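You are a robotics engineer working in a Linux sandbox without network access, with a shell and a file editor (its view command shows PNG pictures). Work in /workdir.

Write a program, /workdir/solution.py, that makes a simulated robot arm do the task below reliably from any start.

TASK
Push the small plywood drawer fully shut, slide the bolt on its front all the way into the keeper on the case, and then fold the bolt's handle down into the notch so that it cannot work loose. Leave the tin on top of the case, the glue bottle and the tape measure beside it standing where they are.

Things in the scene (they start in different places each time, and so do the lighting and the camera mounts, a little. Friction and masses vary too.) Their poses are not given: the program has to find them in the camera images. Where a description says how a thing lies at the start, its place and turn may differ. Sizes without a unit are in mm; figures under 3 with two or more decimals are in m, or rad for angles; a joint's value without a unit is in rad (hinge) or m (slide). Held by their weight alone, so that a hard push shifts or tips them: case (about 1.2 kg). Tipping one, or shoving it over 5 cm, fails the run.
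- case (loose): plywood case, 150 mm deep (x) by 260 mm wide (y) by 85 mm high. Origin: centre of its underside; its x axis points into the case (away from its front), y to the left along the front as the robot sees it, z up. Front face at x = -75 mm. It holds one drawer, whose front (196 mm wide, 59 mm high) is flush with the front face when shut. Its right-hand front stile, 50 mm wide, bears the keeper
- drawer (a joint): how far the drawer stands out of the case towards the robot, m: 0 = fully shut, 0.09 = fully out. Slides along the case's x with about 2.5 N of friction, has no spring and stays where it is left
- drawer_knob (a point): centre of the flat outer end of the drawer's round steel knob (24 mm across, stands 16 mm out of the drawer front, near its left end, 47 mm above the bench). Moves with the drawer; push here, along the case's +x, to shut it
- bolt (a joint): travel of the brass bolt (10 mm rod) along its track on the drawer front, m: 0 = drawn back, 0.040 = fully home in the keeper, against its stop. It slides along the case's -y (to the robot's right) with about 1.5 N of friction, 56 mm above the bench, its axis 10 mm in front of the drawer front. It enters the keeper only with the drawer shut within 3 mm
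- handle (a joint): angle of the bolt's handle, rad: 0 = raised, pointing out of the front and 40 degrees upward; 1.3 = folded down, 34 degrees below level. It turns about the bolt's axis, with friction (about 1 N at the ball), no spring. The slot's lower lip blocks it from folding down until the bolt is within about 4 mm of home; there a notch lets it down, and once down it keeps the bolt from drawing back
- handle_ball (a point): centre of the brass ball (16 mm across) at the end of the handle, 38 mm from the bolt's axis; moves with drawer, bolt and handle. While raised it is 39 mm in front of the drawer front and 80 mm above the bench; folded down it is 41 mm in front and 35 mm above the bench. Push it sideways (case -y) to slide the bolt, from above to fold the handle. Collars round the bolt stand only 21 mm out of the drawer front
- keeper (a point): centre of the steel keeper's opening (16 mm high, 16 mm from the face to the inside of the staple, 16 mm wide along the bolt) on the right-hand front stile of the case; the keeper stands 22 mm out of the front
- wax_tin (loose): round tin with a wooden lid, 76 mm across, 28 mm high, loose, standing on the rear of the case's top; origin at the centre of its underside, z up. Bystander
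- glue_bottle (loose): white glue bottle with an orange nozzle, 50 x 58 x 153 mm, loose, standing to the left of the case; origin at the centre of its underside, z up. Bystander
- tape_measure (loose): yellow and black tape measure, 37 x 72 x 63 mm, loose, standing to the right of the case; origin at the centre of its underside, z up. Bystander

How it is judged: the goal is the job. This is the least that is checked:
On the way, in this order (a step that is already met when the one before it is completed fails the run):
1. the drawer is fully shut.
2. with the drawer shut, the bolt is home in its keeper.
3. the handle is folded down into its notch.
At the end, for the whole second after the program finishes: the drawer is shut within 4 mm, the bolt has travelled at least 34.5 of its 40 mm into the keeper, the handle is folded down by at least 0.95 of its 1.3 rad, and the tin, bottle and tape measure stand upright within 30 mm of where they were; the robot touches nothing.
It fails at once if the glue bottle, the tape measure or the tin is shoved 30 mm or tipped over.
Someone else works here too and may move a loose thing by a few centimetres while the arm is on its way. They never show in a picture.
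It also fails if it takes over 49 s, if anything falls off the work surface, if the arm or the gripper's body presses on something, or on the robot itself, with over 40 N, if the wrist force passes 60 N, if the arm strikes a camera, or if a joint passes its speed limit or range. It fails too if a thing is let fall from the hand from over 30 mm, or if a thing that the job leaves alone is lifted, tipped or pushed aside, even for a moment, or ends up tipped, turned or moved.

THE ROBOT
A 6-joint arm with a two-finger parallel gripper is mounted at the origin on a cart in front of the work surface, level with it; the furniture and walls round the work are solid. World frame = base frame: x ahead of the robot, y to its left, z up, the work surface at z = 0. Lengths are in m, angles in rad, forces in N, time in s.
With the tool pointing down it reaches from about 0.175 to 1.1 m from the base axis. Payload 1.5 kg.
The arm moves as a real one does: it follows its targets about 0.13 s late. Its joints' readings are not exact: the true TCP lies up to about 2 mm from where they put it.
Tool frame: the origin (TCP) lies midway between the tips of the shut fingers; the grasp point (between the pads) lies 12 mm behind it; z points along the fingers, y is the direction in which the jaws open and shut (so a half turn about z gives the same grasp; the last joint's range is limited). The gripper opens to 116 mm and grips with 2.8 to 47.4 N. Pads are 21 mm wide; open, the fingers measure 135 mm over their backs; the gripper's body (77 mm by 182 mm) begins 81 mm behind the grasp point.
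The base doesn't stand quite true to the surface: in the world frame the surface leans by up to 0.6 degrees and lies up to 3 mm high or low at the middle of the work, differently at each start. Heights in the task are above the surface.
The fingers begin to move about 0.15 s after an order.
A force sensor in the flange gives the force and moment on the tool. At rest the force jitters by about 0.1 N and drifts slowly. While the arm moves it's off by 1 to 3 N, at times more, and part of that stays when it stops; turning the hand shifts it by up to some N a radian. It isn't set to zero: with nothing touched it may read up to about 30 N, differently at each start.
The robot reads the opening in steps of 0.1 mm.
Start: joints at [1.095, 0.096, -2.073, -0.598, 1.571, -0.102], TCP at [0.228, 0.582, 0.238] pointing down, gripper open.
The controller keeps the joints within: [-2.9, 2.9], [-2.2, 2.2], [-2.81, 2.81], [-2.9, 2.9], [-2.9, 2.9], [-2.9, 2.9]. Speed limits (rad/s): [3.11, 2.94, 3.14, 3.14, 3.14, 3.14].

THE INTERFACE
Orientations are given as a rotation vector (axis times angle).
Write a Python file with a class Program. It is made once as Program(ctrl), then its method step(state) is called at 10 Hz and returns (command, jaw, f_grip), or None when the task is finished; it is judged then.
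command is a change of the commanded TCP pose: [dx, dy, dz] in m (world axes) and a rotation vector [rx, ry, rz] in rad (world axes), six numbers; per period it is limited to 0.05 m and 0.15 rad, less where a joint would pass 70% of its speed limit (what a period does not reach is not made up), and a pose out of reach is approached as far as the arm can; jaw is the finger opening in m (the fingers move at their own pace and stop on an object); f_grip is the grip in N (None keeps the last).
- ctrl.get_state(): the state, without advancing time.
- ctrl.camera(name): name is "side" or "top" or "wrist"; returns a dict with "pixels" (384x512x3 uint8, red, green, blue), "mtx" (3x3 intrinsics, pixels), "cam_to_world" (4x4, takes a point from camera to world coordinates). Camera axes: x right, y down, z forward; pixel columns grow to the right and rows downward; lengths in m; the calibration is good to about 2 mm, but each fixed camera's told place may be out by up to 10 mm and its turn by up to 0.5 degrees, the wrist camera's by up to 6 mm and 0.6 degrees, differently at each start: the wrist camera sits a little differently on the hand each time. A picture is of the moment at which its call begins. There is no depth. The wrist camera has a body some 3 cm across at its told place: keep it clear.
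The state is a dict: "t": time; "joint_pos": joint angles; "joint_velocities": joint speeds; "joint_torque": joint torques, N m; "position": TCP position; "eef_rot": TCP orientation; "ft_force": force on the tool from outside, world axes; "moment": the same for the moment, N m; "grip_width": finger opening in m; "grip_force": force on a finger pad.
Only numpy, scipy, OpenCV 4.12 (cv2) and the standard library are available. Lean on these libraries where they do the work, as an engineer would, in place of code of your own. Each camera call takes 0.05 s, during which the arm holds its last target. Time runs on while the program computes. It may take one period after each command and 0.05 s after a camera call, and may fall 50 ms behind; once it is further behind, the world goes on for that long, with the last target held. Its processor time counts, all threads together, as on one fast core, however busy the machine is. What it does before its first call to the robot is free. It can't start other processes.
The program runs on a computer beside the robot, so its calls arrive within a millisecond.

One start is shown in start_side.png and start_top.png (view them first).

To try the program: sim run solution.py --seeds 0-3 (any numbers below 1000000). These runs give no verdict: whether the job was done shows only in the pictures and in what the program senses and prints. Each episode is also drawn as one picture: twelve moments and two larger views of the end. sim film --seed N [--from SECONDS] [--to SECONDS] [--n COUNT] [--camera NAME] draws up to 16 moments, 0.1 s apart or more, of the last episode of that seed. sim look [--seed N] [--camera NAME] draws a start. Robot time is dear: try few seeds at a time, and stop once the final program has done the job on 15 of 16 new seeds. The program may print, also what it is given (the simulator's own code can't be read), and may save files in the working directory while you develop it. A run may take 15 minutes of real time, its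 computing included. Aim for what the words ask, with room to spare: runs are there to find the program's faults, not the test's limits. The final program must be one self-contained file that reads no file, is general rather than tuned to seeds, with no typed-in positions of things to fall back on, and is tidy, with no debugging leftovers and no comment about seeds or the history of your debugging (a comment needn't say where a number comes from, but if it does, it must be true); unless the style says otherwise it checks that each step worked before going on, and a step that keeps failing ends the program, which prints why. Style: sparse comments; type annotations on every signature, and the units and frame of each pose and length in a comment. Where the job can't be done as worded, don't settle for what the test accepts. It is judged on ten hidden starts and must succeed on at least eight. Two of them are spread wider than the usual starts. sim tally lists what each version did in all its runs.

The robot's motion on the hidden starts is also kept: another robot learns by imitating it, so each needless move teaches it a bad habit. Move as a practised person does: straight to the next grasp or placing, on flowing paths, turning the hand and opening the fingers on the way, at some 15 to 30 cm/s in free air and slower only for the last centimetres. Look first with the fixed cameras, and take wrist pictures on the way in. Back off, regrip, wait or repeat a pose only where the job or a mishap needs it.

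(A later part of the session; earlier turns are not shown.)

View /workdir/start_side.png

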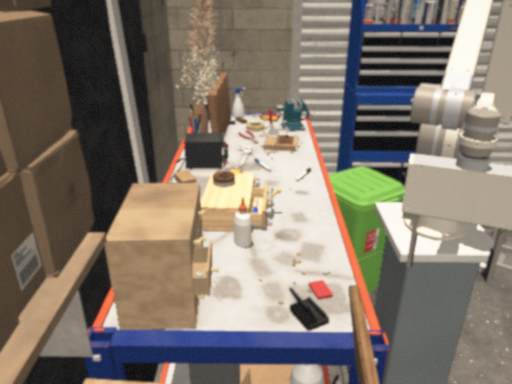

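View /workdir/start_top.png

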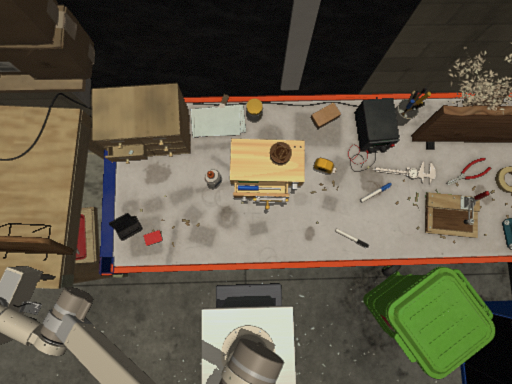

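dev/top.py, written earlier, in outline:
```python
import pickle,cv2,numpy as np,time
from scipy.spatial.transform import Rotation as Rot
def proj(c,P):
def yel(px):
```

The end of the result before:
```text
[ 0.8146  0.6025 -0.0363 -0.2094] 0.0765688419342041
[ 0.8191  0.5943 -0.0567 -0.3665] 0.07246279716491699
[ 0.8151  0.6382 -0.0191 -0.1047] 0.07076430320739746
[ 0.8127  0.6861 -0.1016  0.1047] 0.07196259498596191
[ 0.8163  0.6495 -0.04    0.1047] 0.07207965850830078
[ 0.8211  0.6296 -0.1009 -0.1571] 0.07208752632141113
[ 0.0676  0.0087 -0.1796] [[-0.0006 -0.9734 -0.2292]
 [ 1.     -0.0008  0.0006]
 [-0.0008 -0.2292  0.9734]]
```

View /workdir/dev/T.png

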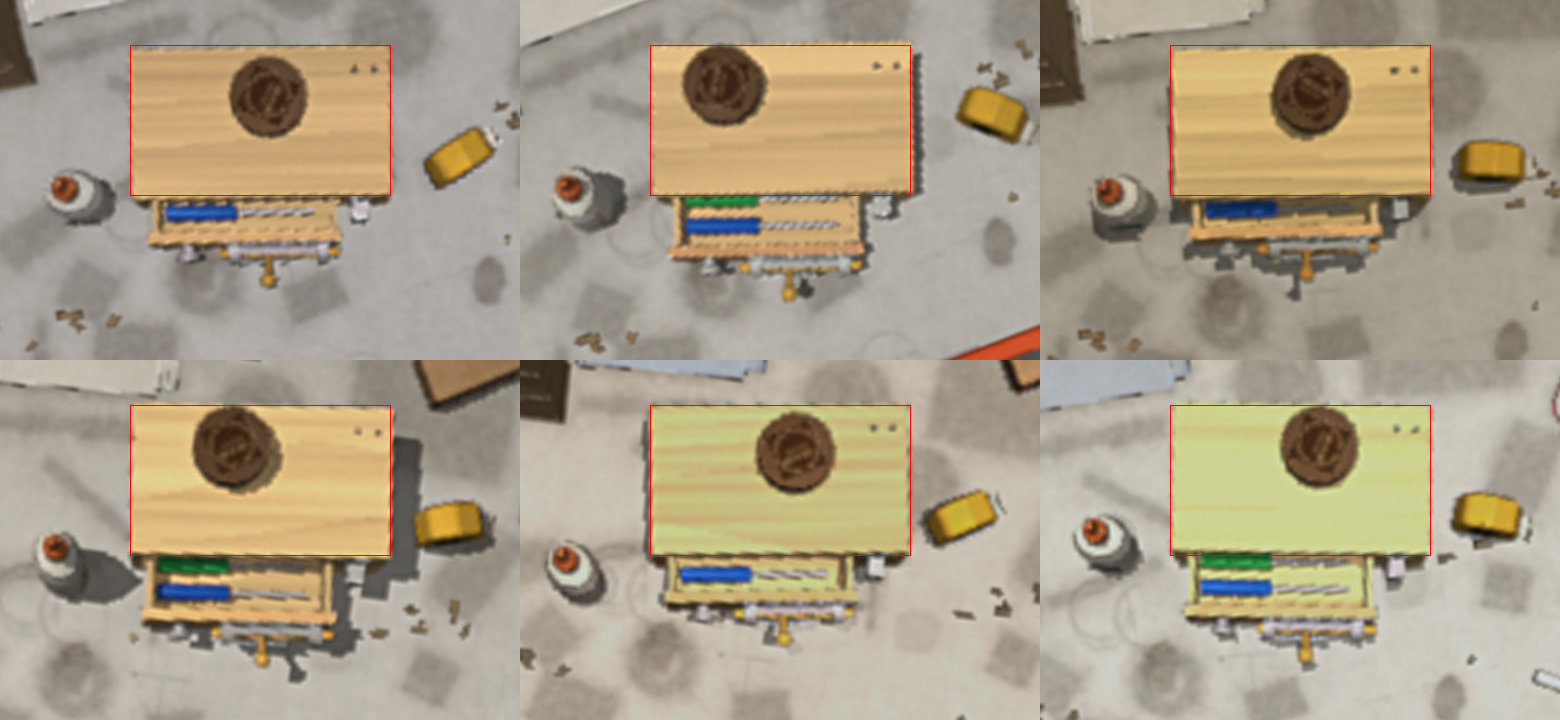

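```bash
cd /workdir; cat > dev/cap2.py <<'E'
import numpy as np, pickle, time, os, cv2
from scipy.spatial.transform import Rotation as Rot, Slerp
E
sed -n '/^def proj/,/return np.array(best)/p' dev/top.py >> dev/cap2.py
cat >> dev/cap2.py <<'E'
class Program:
    def __init__(s, ctrl):
        s.c=ctrl; s.g=s.run(); s.log=[]
    def step(s, st):
        s.st=st
        return next(s.g,None)
    def move(s,p,R,T,jaw):
        p0=s.p.copy();sl=Slerp([0,1],Rot.concatenate([s.R,R]));n=int(T/0.15)
        for i in range(1,n+4):
            u=min(i/n,1);u=u*u*(3-2*u)
            s0=s.c.get_state();c=s.c.camera('wrist');s.log.append((s0,c,s.p.copy(),s.c.get_state()))
            q=p0+(p-p0)*u;r=sl(u)
            cmd=np.r_[q-s.p,(r*s.R.inv()).as_rotvec()];s.p=q;s.R=r
            yield cmd,jaw,10
    def run(s):
        top=s.c.camera('top');b=coarse(top);s.p=s.st['position'].copy();s.R=Rot.from_rotvec(s.st['eef_rot'])
        C=Rot.from_euler('z',b[3]);o=np.array([b[1],b[2],0])
        R=C*Rot.from_euler('y',-30,degrees=True)*Rot.from_euler('x',np.pi)
        yield from s.move(o+C.apply([-0.24,0.09,0.16]),R,3.3,0.116)
        yield from s.move(o+C.apply([-0.2,0.073,0.05]),R,1.2,0.0)
        yield from s.move(o+C.apply([-0.23,0.05,0.1]),R,0.9,0.04)
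        yield from s.move(o+C.apply([-0.17,0.0,0.13]),R,0.9,0.04)
        pickle.dump(dict(top=top,b=b,log=s.log),open(f'/workdir/dev/app_{int(b[1]*1e4)}.pkl','wb'))
E
sim run dev/cap2.py --seeds 1-4; ls dev pics
```

```text
seed 1: ran (9.45 s)
  peaks (forces smoothed over 0.04 s; joint_speed as a share of its limit): {'wrist_N': 0.98, 'joint_speed': 0.31}
seed 2: ran (9.45 s)
  peaks (forces smoothed over 0.04 s; joint_speed as a share of its limit): {'wrist_N': 1.33, 'joint_speed': 0.3}
seed 3: ran (9.45 s)
  peaks (forces smoothed over 0.04 s; joint_speed as a share of its limit): {'wrist_N': 0.95, 'joint_speed': 0.32}
seed 4: ran (9.45 s)
  peaks (forces smoothed over 0.04 s; joint_speed as a share of its limit): {'wrist_N': 1.1, 'joint_speed': 0.31}
seed 1 drawn, picture: /workdir/pics/film_10_1.png
seed 2 drawn, picture: /workdir/pics/film_10_2.png
seed 3 drawn, picture: /workdir/pics/film_10_3.png
seed 4 drawn, picture: /workdir/pics/film_10_4.png
4 run
dev:
S.png
T.png
W.png
app_6025.pkl
app_6295.pkl
app_6382.pkl
app_6860.pkl
cap.py
cap2.py
start0.pkl
start1.pkl
start2.pkl
start3.pkl
start4.pkl
start5.pkl
top.py
v.py

pics:
film_10_1.png
film_10_2.png
film_10_3.png
film_10_4.png
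```

```bash
cd /workdir; cat > dev/v2.py <<'E'
import pickle,cv2,numpy as np,glob
np.set_printoptions(precision=4,suppress=True,linewidth=200)
rows=[]
for f in sorted(glob.glob('dev/app_*')):
    d=pickle.load(open(f,'rb'));L=d['log'];print(len(L))
    rows.append(np.hstack([L[i][1]['pixels'][...,::-1] for i in (15,23,34,53)]))
cv2.imwrite('dev/W.png',np.vstack(rows))
from scipy.spatial.transform import Rotation as Rot
for s,c,p,s2 in L:
    R=Rot.from_rotvec(s['eef_rot']).as_matrix();T=c['cam_to_world']
    print(round(s['t'],2),round(s2['t'],2),s['position'],s['position']-p,s['ft_force'],R.T@(T[:3,3]-s['position']))
print(s['joint_pos'])
E
python3 dev/v2.py
```

View /workdir/dev/W.png

View /workdir/pics/film_10_1.png

```text
54
54
54
54
0.05 0.1 [0.2274 0.5816 0.2377] [ 0. -0. -0.] [ -0.5049  -4.4262 -17.8753] [ 0.0677  0.0087 -0.1796]
0.2 0.25 [0.2274 0.5816 0.2377] [-0.0013  0.0037  0.0005] [ -0.6843  -4.5792 -18.3215] [ 0.0676  0.0087 -0.1796]
0.35 0.4 [0.2285 0.5812 0.2405] [-0.0039  0.014   0.0047] [ -1.0122  -4.1623 -17.7175] [ 0.0676  0.0087 -0.1796]
0.5 0.55 [0.2322 0.5688 0.238 ] [-0.0059  0.0186  0.0043] [ -0.9435  -4.2619 -18.0172] [ 0.0677  0.0087 -0.1796]
0.65 0.7 [0.2382 0.5501 0.2346] [-0.0076  0.0223  0.0036] [ -1.7264  -3.1692 -17.7507] [ 0.0676  0.0087 -0.1796]
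0.8 0.85 [0.2461 0.5274 0.2318] [-0.009   0.0271  0.0043] [ -1.5258  -3.901  -16.4198] [ 0.0677  0.0087 -0.1796]
0.95 1.0 [0.2554 0.5001 0.2284] [-0.0105  0.0314  0.0049] [ -1.2303  -3.7489 -17.4644] [ 0.0676  0.0087 -0.1796]
1.1 1.15 [0.2661 0.4686 0.2245] [-0.0118  0.035   0.0054] [ -0.9388  -4.2632 -17.4783] [ 0.0676  0.0087 -0.1796]
1.25 1.3 [0.2779 0.4336 0.2201] [-0.0128  0.0379  0.0058] [ -1.6345  -4.544  -18.7872] [ 0.0676  0.0087 -0.1796]
1.4 1.45 [0.2907 0.3959 0.2153] [-0.0136  0.0402  0.006 ] [ -0.5364  -5.4195 -19.6636] [ 0.0677  0.0087 -0.1796]
1.55 1.6 [0.3042 0.356  0.2103] [-0.0142  0.0417  0.0062] [ -1.2634  -3.5376 -18.8955] [ 0.0677  0.0087 -0.1796]
1.7 1.75 [0.3185 0.3145 0.2052] [-0.0142  0.0423  0.0063] [ -1.5253  -4.9087 -18.7866] [ 0.0676  0.0087 -0.1796]
1.85 1.9 [0.3328 0.2725 0.1999] [-0.0142  0.0423  0.0063] [ -1.6335  -4.1084 -18.7259] [ 0.0676  0.0087 -0.1796]
2.0 2.05 [0.347  0.2305 0.1946] [-0.0141  0.0417  0.0062] [ -3.693   -3.2246 -18.6834] [ 0.0676  0.0087 -0.1796]
2.15 2.2 [0.361  0.1893 0.1895] [-0.0137  0.0404  0.0062] [ -2.5974  -5.1124 -19.2991] [ 0.0676  0.0087 -0.1796]
2.3 2.35 [0.3754 0.1496 0.187 ] [-0.0122  0.0386  0.0084] [ -1.3584  -4.8021 -18.1816] [ 0.0676  0.0087 -0.1796]
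2.45 2.5 [0.3926 0.1129 0.1839] [-0.0069  0.0371  0.0097] [ -2.7742  -4.9016 -18.3221] [ 0.0677  0.0087 -0.1796]
2.6 2.65 [0.4081 0.0784 0.1803] [-0.0022  0.0342  0.0101] [ -1.8831  -5.0024 -17.7793] [ 0.0676  0.0087 -0.1796]
2.75 2.8 [0.4189 0.0467 0.1762] [-0.0007  0.0299  0.0094] [ -2.2579  -3.966  -19.2695] [ 0.0676  0.0087 -0.1796]
2.9 2.95 [0.425  0.0198 0.1702] [-0.0023  0.0255  0.0062] [ -3.2775  -4.2634 -18.6448] [ 0.0676  0.0087 -0.1796]
3.05 3.1 [ 0.4303 -0.0021  0.1656] [-0.0028  0.0206  0.0037] [ -2.4715  -6.3541 -17.7681] [ 0.0676  0.0087 -0.1796]
3.2 3.25 [ 0.4369 -0.0189  0.164 ] [0.0002 0.0145 0.0035] [ -3.0496  -5.8367 -17.7744] [ 0.0676  0.0087 -0.1796]
3.35 3.4 [ 0.4434 -0.03    0.1636] [0.0054 0.0072 0.0036] [ -1.6758  -6.3769 -17.4786] [ 0.0676  0.0087 -0.1796]
3.5 3.55 [ 0.4461 -0.034   0.1634] [0.0081 0.0032 0.0034] [ -2.4691  -5.8271 -17.6899] [ 0.0677  0.0087 -0.1796]
3.65 3.7 [ 0.4466 -0.0341  0.1636] [0.0086 0.003  0.0036] [ -2.5781  -5.8943 -17.8968] [ 0.0677  0.0087 -0.1796]
3.8 3.85 [ 0.4469 -0.0342  0.1638] [0.0089 0.003  0.0038] [ -2.406   -5.5915 -17.3986] [ 0.0676  0.0087 -0.1796]
3.95 4.0 [ 0.4473 -0.0343  0.1637] [0.0075 0.0034 0.0084] [ -2.5207  -5.3528 -17.1262] [ 0.0677  0.0087 -0.1796]
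4.1 4.15 [ 0.4494 -0.035   0.1589] [0.0049 0.0041 0.0161] [ -2.5274  -6.0084 -17.5684] [ 0.0676  0.0087 -0.1796]
4.25 4.3 [ 0.4539 -0.0366  0.1465] [0.0028 0.0045 0.0213] [ -2.3498  -5.3941 -17.7933] [ 0.0676  0.0087 -0.1796]
4.4 4.45 [ 0.4603 -0.0388  0.1285] [0.0015 0.0047 0.0235] [ -3.3377  -5.4502 -18.2724] [ 0.0676  0.0087 -0.1796]
4.55 4.6 [ 0.4676 -0.0414  0.1079] [0.0012 0.0044 0.0231] [ -2.5705  -5.2193 -18.2815] [ 0.0676  0.0087 -0.1796]
4.7 4.75 [ 0.475  -0.044   0.0874] [0.0019 0.0039 0.0202] [ -2.5459  -6.2258 -17.0912] [ 0.0677  0.0087 -0.1796]
4.85 4.9 [ 0.4815 -0.0463  0.0697] [0.0037 0.0031 0.0149] [ -2.1369  -5.0546 -18.7011] [ 0.0676  0.0087 -0.1796]
5.0 5.05 [ 0.486  -0.0479  0.0571] [0.0065 0.002  0.0071] [ -2.7602  -5.5709 -19.6909] [ 0.0677  0.0087 -0.1796]
5.15 5.2 [ 0.4881 -0.0487  0.0531] [0.0085 0.0011 0.0031] [ -2.6895  -6.0156 -18.1076] [ 0.0676  0.0087 -0.1796]
5.3 5.35 [ 0.4884 -0.0485  0.0534] [0.0089 0.0014 0.0034] [ -2.6721  -5.4464 -17.9896] [ 0.0676  0.0087 -0.1796]
5.45 5.5 [ 0.4885 -0.0477  0.0534] [0.009  0.0022 0.0034] [ -2.4476  -5.8778 -17.7507] [ 0.0676  0.0087 -0.1796]
5.6 5.65 [ 0.4886 -0.0473  0.0534] [ 0.011   0.0045 -0.0003] [ -2.8047  -5.3976 -18.1986] [ 0.0676  0.0087 -0.1796]
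5.75 5.8 [ 0.4901 -0.0482  0.0584] [ 0.0176  0.0084 -0.0046] [ -1.6785  -5.8939 -18.3784] [ 0.0676  0.0087 -0.1796]
5.9 5.95 [ 0.4836 -0.0529  0.0676] [ 0.0178  0.01   -0.0074] [ -2.037   -5.8013 -18.1184] [ 0.0676  0.0087 -0.1796]
6.05 6.1 [ 0.4765 -0.0597  0.08  ] [ 0.0173  0.0094 -0.007 ] [ -3.4514  -5.049  -17.0898] [ 0.0676  0.0087 -0.1796]
6.2 6.25 [ 0.4702 -0.0662  0.0923] [ 0.0161  0.0078 -0.004 ] [ -1.5889  -5.0596 -18.2976] [ 0.0677  0.0087 -0.1796]
6.35 6.4 [ 0.4652 -0.071   0.1018] [0.0131 0.0048 0.0018] [ -2.6214  -4.517  -17.5731] [ 0.0677  0.0087 -0.1796]
6.5 6.55 [ 0.4623 -0.0731  0.1046] [0.0102 0.0028 0.0046] [ -2.798   -6.0889 -18.3307] [ 0.0676  0.0087 -0.1796]
6.65 6.7 [ 0.4617 -0.0732  0.1041] [0.0096 0.0027 0.0041] [ -2.475   -5.7765 -18.4436] [ 0.0676  0.0087 -0.1796]
6.8 6.85 [ 0.4617 -0.0732  0.104 ] [0.0096 0.0027 0.004 ] [ -2.1661  -5.5499 -18.3259] [ 0.0676  0.0087 -0.1796]
6.95 7.0 [ 0.4614 -0.0732  0.1034] [0.0044 0.0059 0.0012] [ -2.0957  -5.4417 -17.7586] [ 0.0676  0.0087 -0.1796]
7.1 7.15 [ 0.4613 -0.0743  0.1018] [-0.0077  0.0128 -0.0059] [ -3.4897  -4.9086 -17.8713] [ 0.0677  0.0087 -0.1796]
7.25 7.3 [ 0.4751 -0.0831  0.1089] [-0.0095  0.0145 -0.0061] [ -3.4042  -5.711  -17.3955] [ 0.0677  0.0087 -0.1796]
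7.4 7.45 [ 0.4918 -0.0941  0.1172] [-0.0084  0.014  -0.005 ] [ -3.1078  -5.4457 -17.8331] [ 0.0676  0.0087 -0.1796]
7.55 7.6 [ 0.5073 -0.1044  0.1246] [-0.0049  0.0117 -0.0032] [ -2.1717  -5.6998 -17.3102] [ 0.0676  0.0087 -0.1796]
7.7 7.75 [ 0.5199 -0.1128  0.1307] [0.0029 0.0065 0.0007] [ -2.1132  -5.275  -18.1602] [ 0.0676  0.0087 -0.1796]
7.85 7.9 [ 0.5253 -0.1163  0.1332] [0.0083 0.003  0.0032] [ -2.7801  -5.9634 -18.0454] [ 0.0676  0.0087 -0.1796]
8.0 8.05 [ 0.5256 -0.1164  0.1331] [0.0086 0.0029 0.0031] [ -2.2798  -5.881  -17.9716] [ 0.0676  0.0087 -0.1796]
[-0.4579  0.274  -2.5757 -1.7286  1.8391 -0.5008]
```

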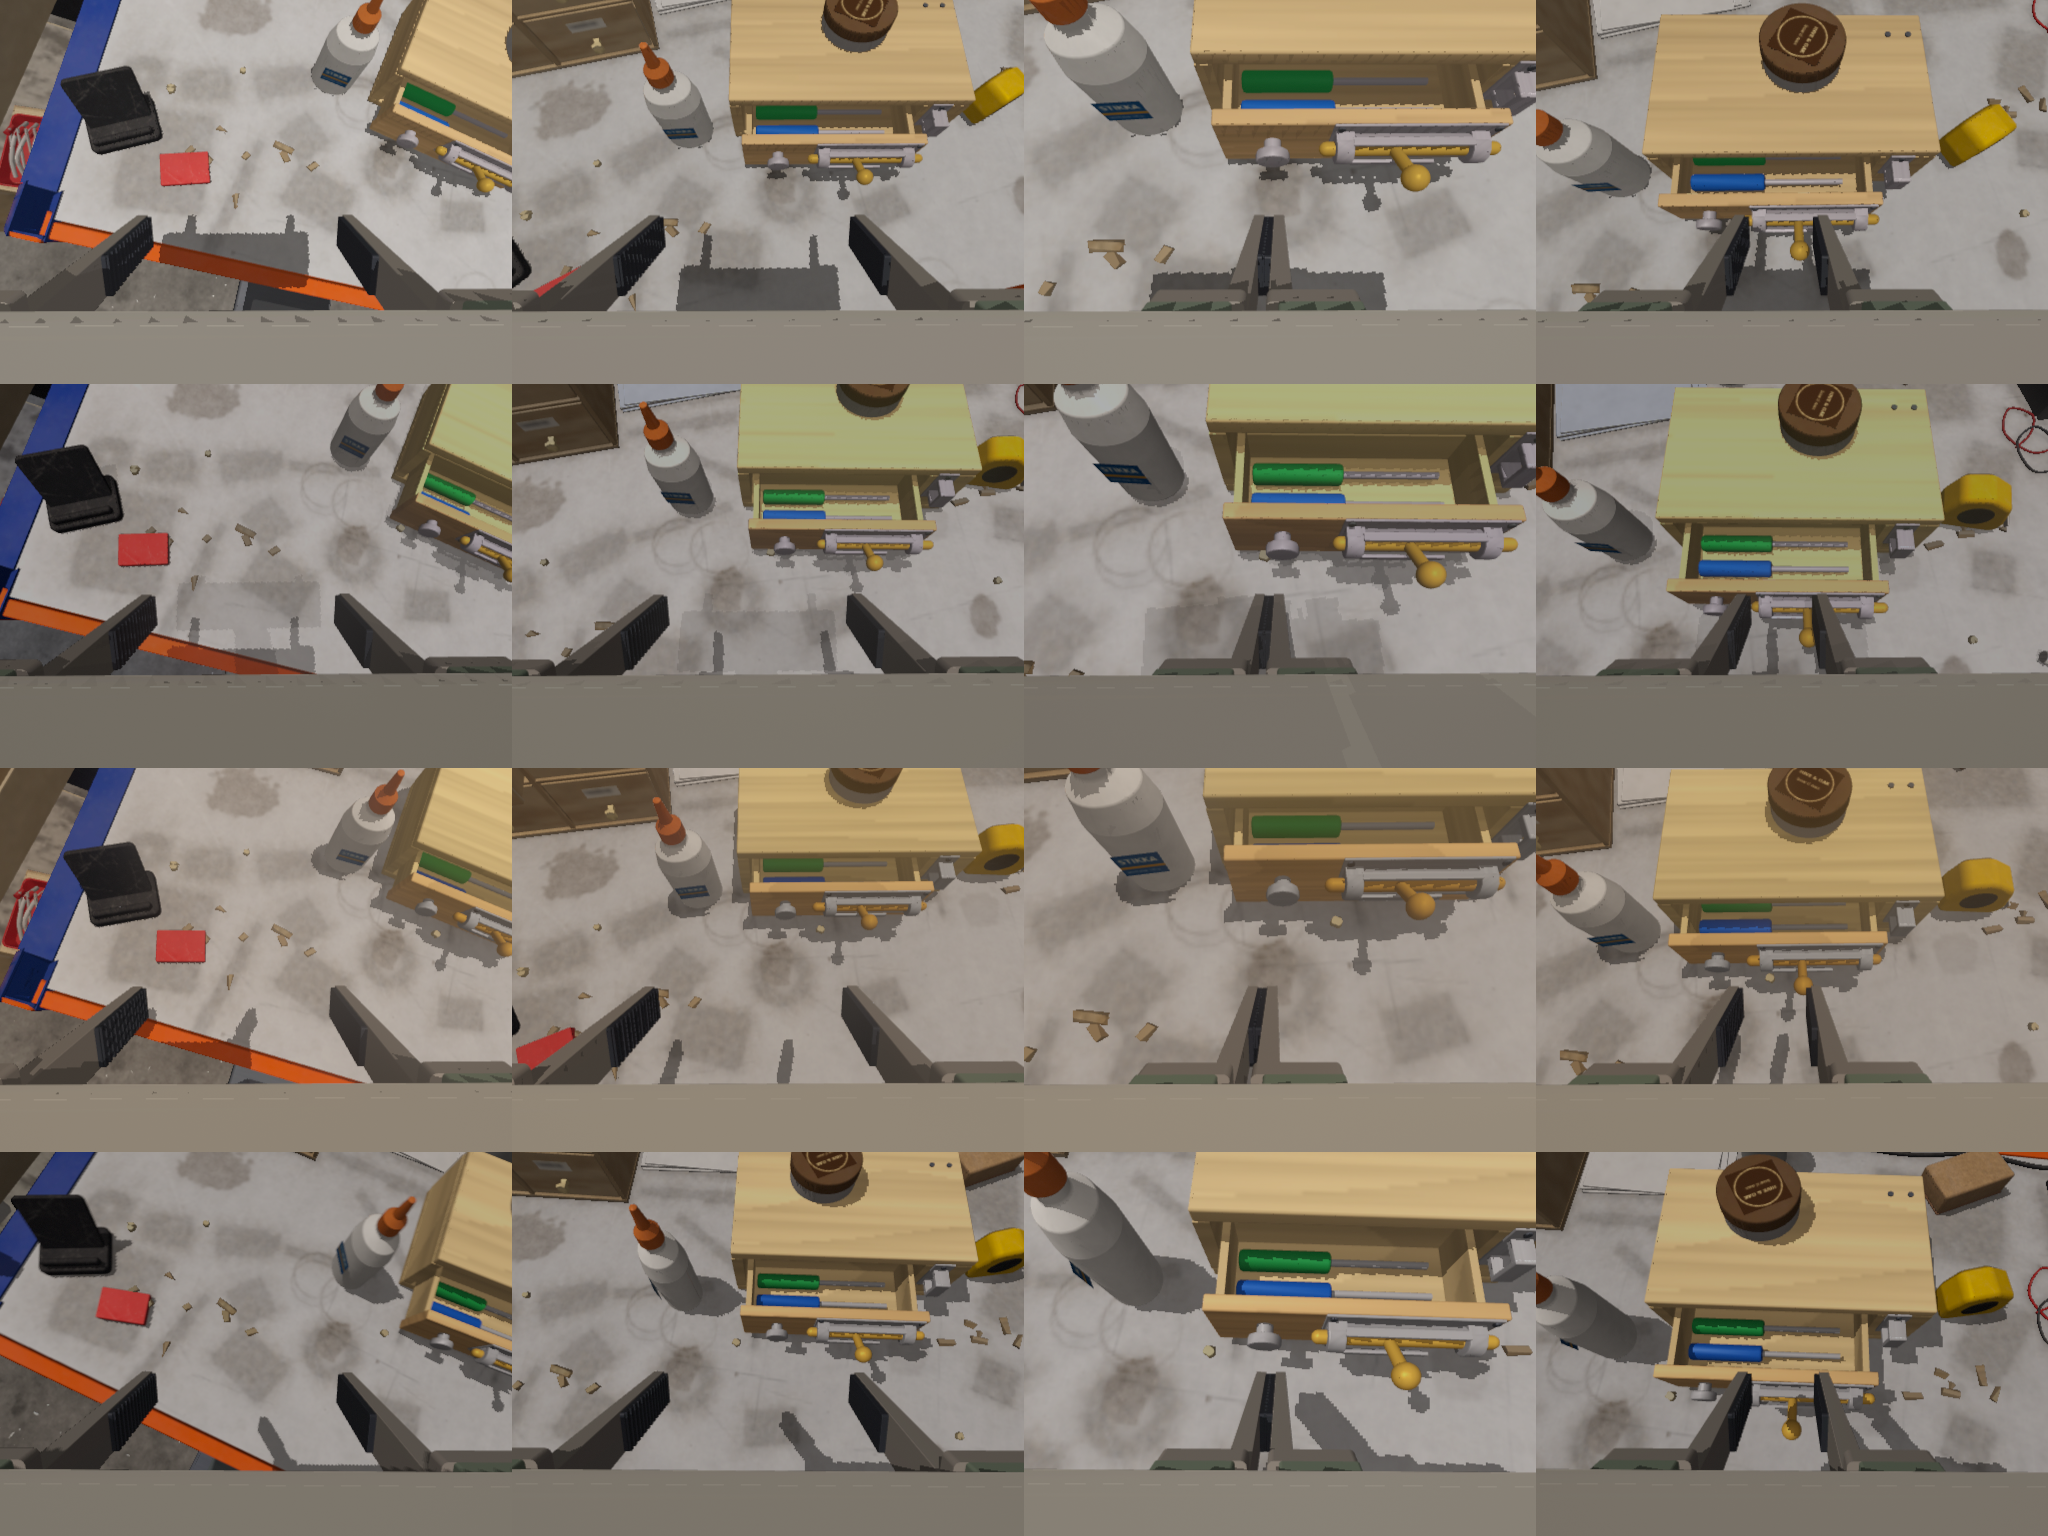

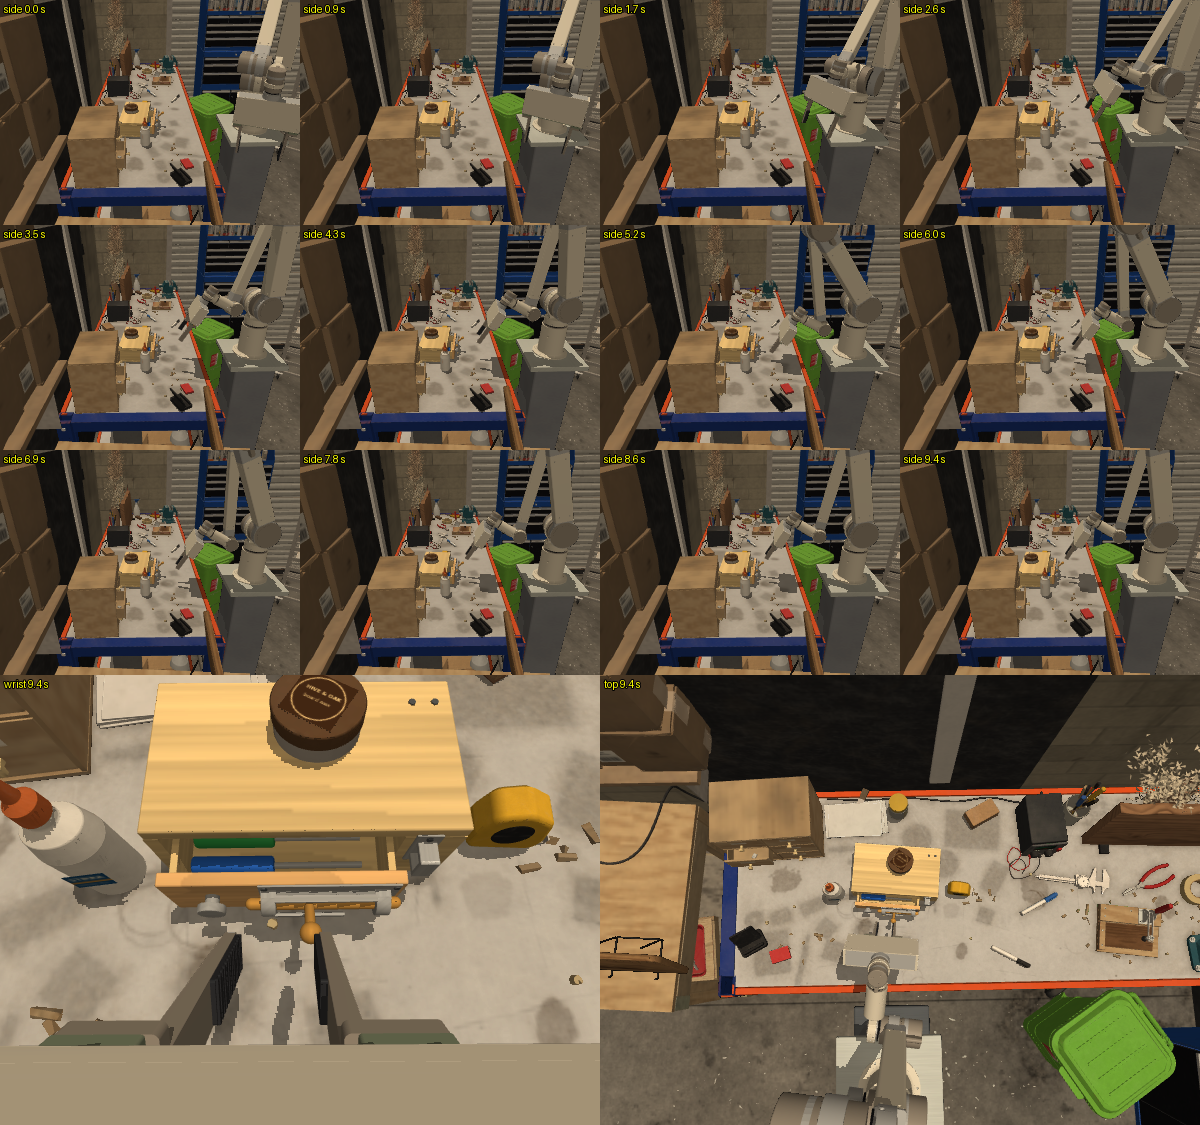

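```bash
cd /workdir; cat > dev/kin.py <<'E'
import pickle,numpy as np,glob
from scipy.spatial.transform import Rotation as Rot
from scipy.optimize import least_squares
np.set_printoptions(precision=4,suppress=True,linewidth=200)
Q=[];P=[];RR=[]
for f in sorted(glob.glob('dev/app_*')):
    L=pickle.load(open(f,'rb'))['log']
    q=np.array([l[0]['joint_pos'] for l in L]);print(q.min(0),q.max(0), L[-1][0]['position']-L[-1][2])
    Q+=list(q);P+=[l[0]['position'] for l in L];RR+=[l[0]['eef_rot'] for l in L]
Q=np.array(Q);P=np.array(P);RR=Rot.from_rotvec(RR)
print(Q[::3][:18]);print((P[:54]-np.array([l[2] for l in pickle.load(open(sorted(glob.glob('dev/app_*'))[0],'rb'))['log']]))[::3])
E=lambda a,v:Rot.from_euler(a,v)
R1=E('z',Q[:,0]);R2=R1*E('y',Q[:,1]);R3=R2*E('y',-Q[:,2]);R4=R3*E('y',Q[:,3])
A=np.concatenate([np.tile(np.eye(3),(len(Q),1,1))[:,:,2:],R1.as_matrix()[:,:,:2],R2.as_matrix()[:,:,[0,2]],R3.as_matrix()[:,:,[0,2]],R4.as_matrix()[:,:,[0,2]],RR.as_matrix()],2)
x,res,_,_=np.linalg.lstsq(A.reshape(-1,A.shape[2]),P.ravel(),rcond=None);print(x,np.abs(A@x-P).max())
print((R4.inv()*RR).as_matrix()[[0,53]],Q[[0,53]])
E
python3 dev/kin.py
```

```text
[-0.0861 -0.2555 -2.8136 -2.2534  1.3457 -0.1025] [ 1.0955  0.6335 -2.0738 -0.5975  1.5708  0.4003] [0.0184 0.0096 0.0021]
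[-0.2987 -0.3214 -2.8143 -2.2475  1.4308 -0.1233] [ 1.0955  0.6246 -2.0738 -0.5975  1.6355  0.1459] [0.0198 0.0092 0.0056]
[-0.143  -0.2299 -2.8137 -2.2892  1.4106 -0.1025] [ 1.0955  0.6603 -2.0738 -0.5975  1.5885  0.2264] [0.0038 0.0021 0.0008]
[-0.4579 -0.3519 -2.8134 -2.1477  1.5129 -0.5008] [ 1.0955  0.6023 -2.0738 -0.5975  1.8391 -0.0468] [0.0086 0.0029 0.0031]
[[ 1.0955  0.096  -2.0738 -0.5975  1.5708 -0.1025]
 [ 1.0866  0.0773 -2.0991 -0.619   1.5632 -0.0801]
 [ 1.0307 -0.0036 -2.2302 -0.7163  1.5267  0.0133]
 [ 0.9327 -0.1157 -2.409  -0.8584  1.4689  0.1415]
 [ 0.7862 -0.2181 -2.5906 -1.0282  1.4065  0.2595]
 [ 0.5958 -0.2555 -2.7367 -1.235   1.3628  0.3349]
 [ 0.4004 -0.1835 -2.8126 -1.4742  1.3482  0.371 ]
 [ 0.2722 -0.0604 -2.8135 -1.6466  1.3458  0.3953]
 [ 0.2436 -0.0242 -2.8135 -1.6898  1.3463  0.4003]
 [ 0.2388  0.0126 -2.8134 -1.7275  1.3496  0.397 ]
 [ 0.193   0.3358 -2.7771 -2.0166  1.3703  0.3562]
 [ 0.1501  0.6105 -2.7132 -2.2324  1.3898  0.3183]
 [ 0.1458  0.6335 -2.7026 -2.2534  1.3922  0.3123]
 [ 0.1368  0.5771 -2.7303 -2.2331  1.3966  0.3037]
 [ 0.1118  0.4055 -2.8081 -2.1449  1.4079  0.2822]
 [ 0.1103  0.3876 -2.8109 -2.1236  1.4084  0.2803]
 [ 0.0533  0.344  -2.8049 -2.0728  1.4362  0.229 ]
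 [-0.0727  0.2461 -2.757  -1.9474  1.4956  0.1214]]
[[ 0.     -0.      0.    ]
 [-0.0046  0.0152  0.0046]
 [-0.0078  0.0243  0.0048]
 [-0.0102  0.031   0.0059]
 [-0.0109  0.0329  0.0061]
 [-0.01    0.03    0.0059]
 [-0.0037  0.0243  0.0077]
 [ 0.011   0.0166  0.0067]
 [ 0.0147  0.0086  0.0032]
 [ 0.01    0.0114  0.0146]
 [ 0.0062  0.0131  0.0218]
 [ 0.0106  0.0095  0.006 ]
 [ 0.0148  0.0088  0.003 ]
 [ 0.0258  0.0131 -0.0074]
 [ 0.02    0.0103  0.0014]
 [ 0.019   0.0097  0.0026]
 [ 0.0034  0.024  -0.007 ]
 [ 0.0145  0.0141  0.0002]]
[ 0.287   0.      0.0639 -0.      0.4728 -0.      0.4937 -0.      0.1685 -0.     -0.      0.2413] 8.326672684688674e-16
[[[ 0.     -0.      1.    ]
  [ 0.1023 -0.9947 -0.    ]
  [ 0.9947  0.1023 -0.    ]]

 [[-0.0072 -0.0669  0.9977]
  [-0.1071 -0.992  -0.0673]
  [ 0.9942 -0.1073  0.    ]]] [[ 1.0955  0.096  -2.0738 -0.5975  1.5708 -0.1025]
 [-0.0861  0.2369 -2.7499 -1.9303  1.5035  0.1075]]
```

```bash
cd /workdir; cat > dev/v3.py <<'E'
import pickle,cv2,numpy as np,glob
from scipy.spatial.transform import Rotation as Rot
from top import proj
rows=[]
for f in sorted(glob.glob('dev/app_*')):
    d=pickle.load(open(f,'rb'));L=d['log'];row=[]
    print([round(l[0]['grip_width'],3) for l in L[24:38]])
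    for i,(x0,x1) in ((20,(60,180)),(20,(310,430)),(36,(185,305))):
        s,c=L[i][:2];R=Rot.from_rotvec(s['eef_rot']);w=s['grip_width']/2
        im=cv2.resize(c['pixels'][200:305,x0:x1,::-1],None,fx=5,fy=5,interpolation=cv2.INTER_CUBIC)
        im=cv2.convertScaleAbs(im,alpha=1.4)
        for y in (-w,w):
          for x in (-.0105,.0105):
            for z in (0,-0.024,-0.04):
              u=(proj(c,s['position']+R.apply([x,y,z]))-[x0,200]+.5)*5;cv2.circle(im,tuple(u.astype(int)),2,(0,0,255),-1)
        row.append(im)
    rows.append(np.hstack(row))
cv2.imwrite('dev/W.png',np.vstack(rows))
E
python3 dev/v3.py
```

View /workdir/dev/W.png

```text
[0.116, 0.116, 0.116, 0.108, 0.089, 0.069, 0.05, 0.03, 0.01, 0.001, 0.001, 0.001, 0.001, 0.001]
[0.116, 0.116, 0.116, 0.108, 0.089, 0.069, 0.05, 0.03, 0.01, 0.001, 0.001, 0.001, 0.001, 0.001]
[0.116, 0.116, 0.116, 0.108, 0.089, 0.069, 0.05, 0.03, 0.01, 0.001, 0.001, 0.001, 0.001, 0.001]
[0.116, 0.116, 0.116, 0.108, 0.089, 0.069, 0.05, 0.03, 0.01, 0.001, 0.001, 0.001, 0.001, 0.001]
```

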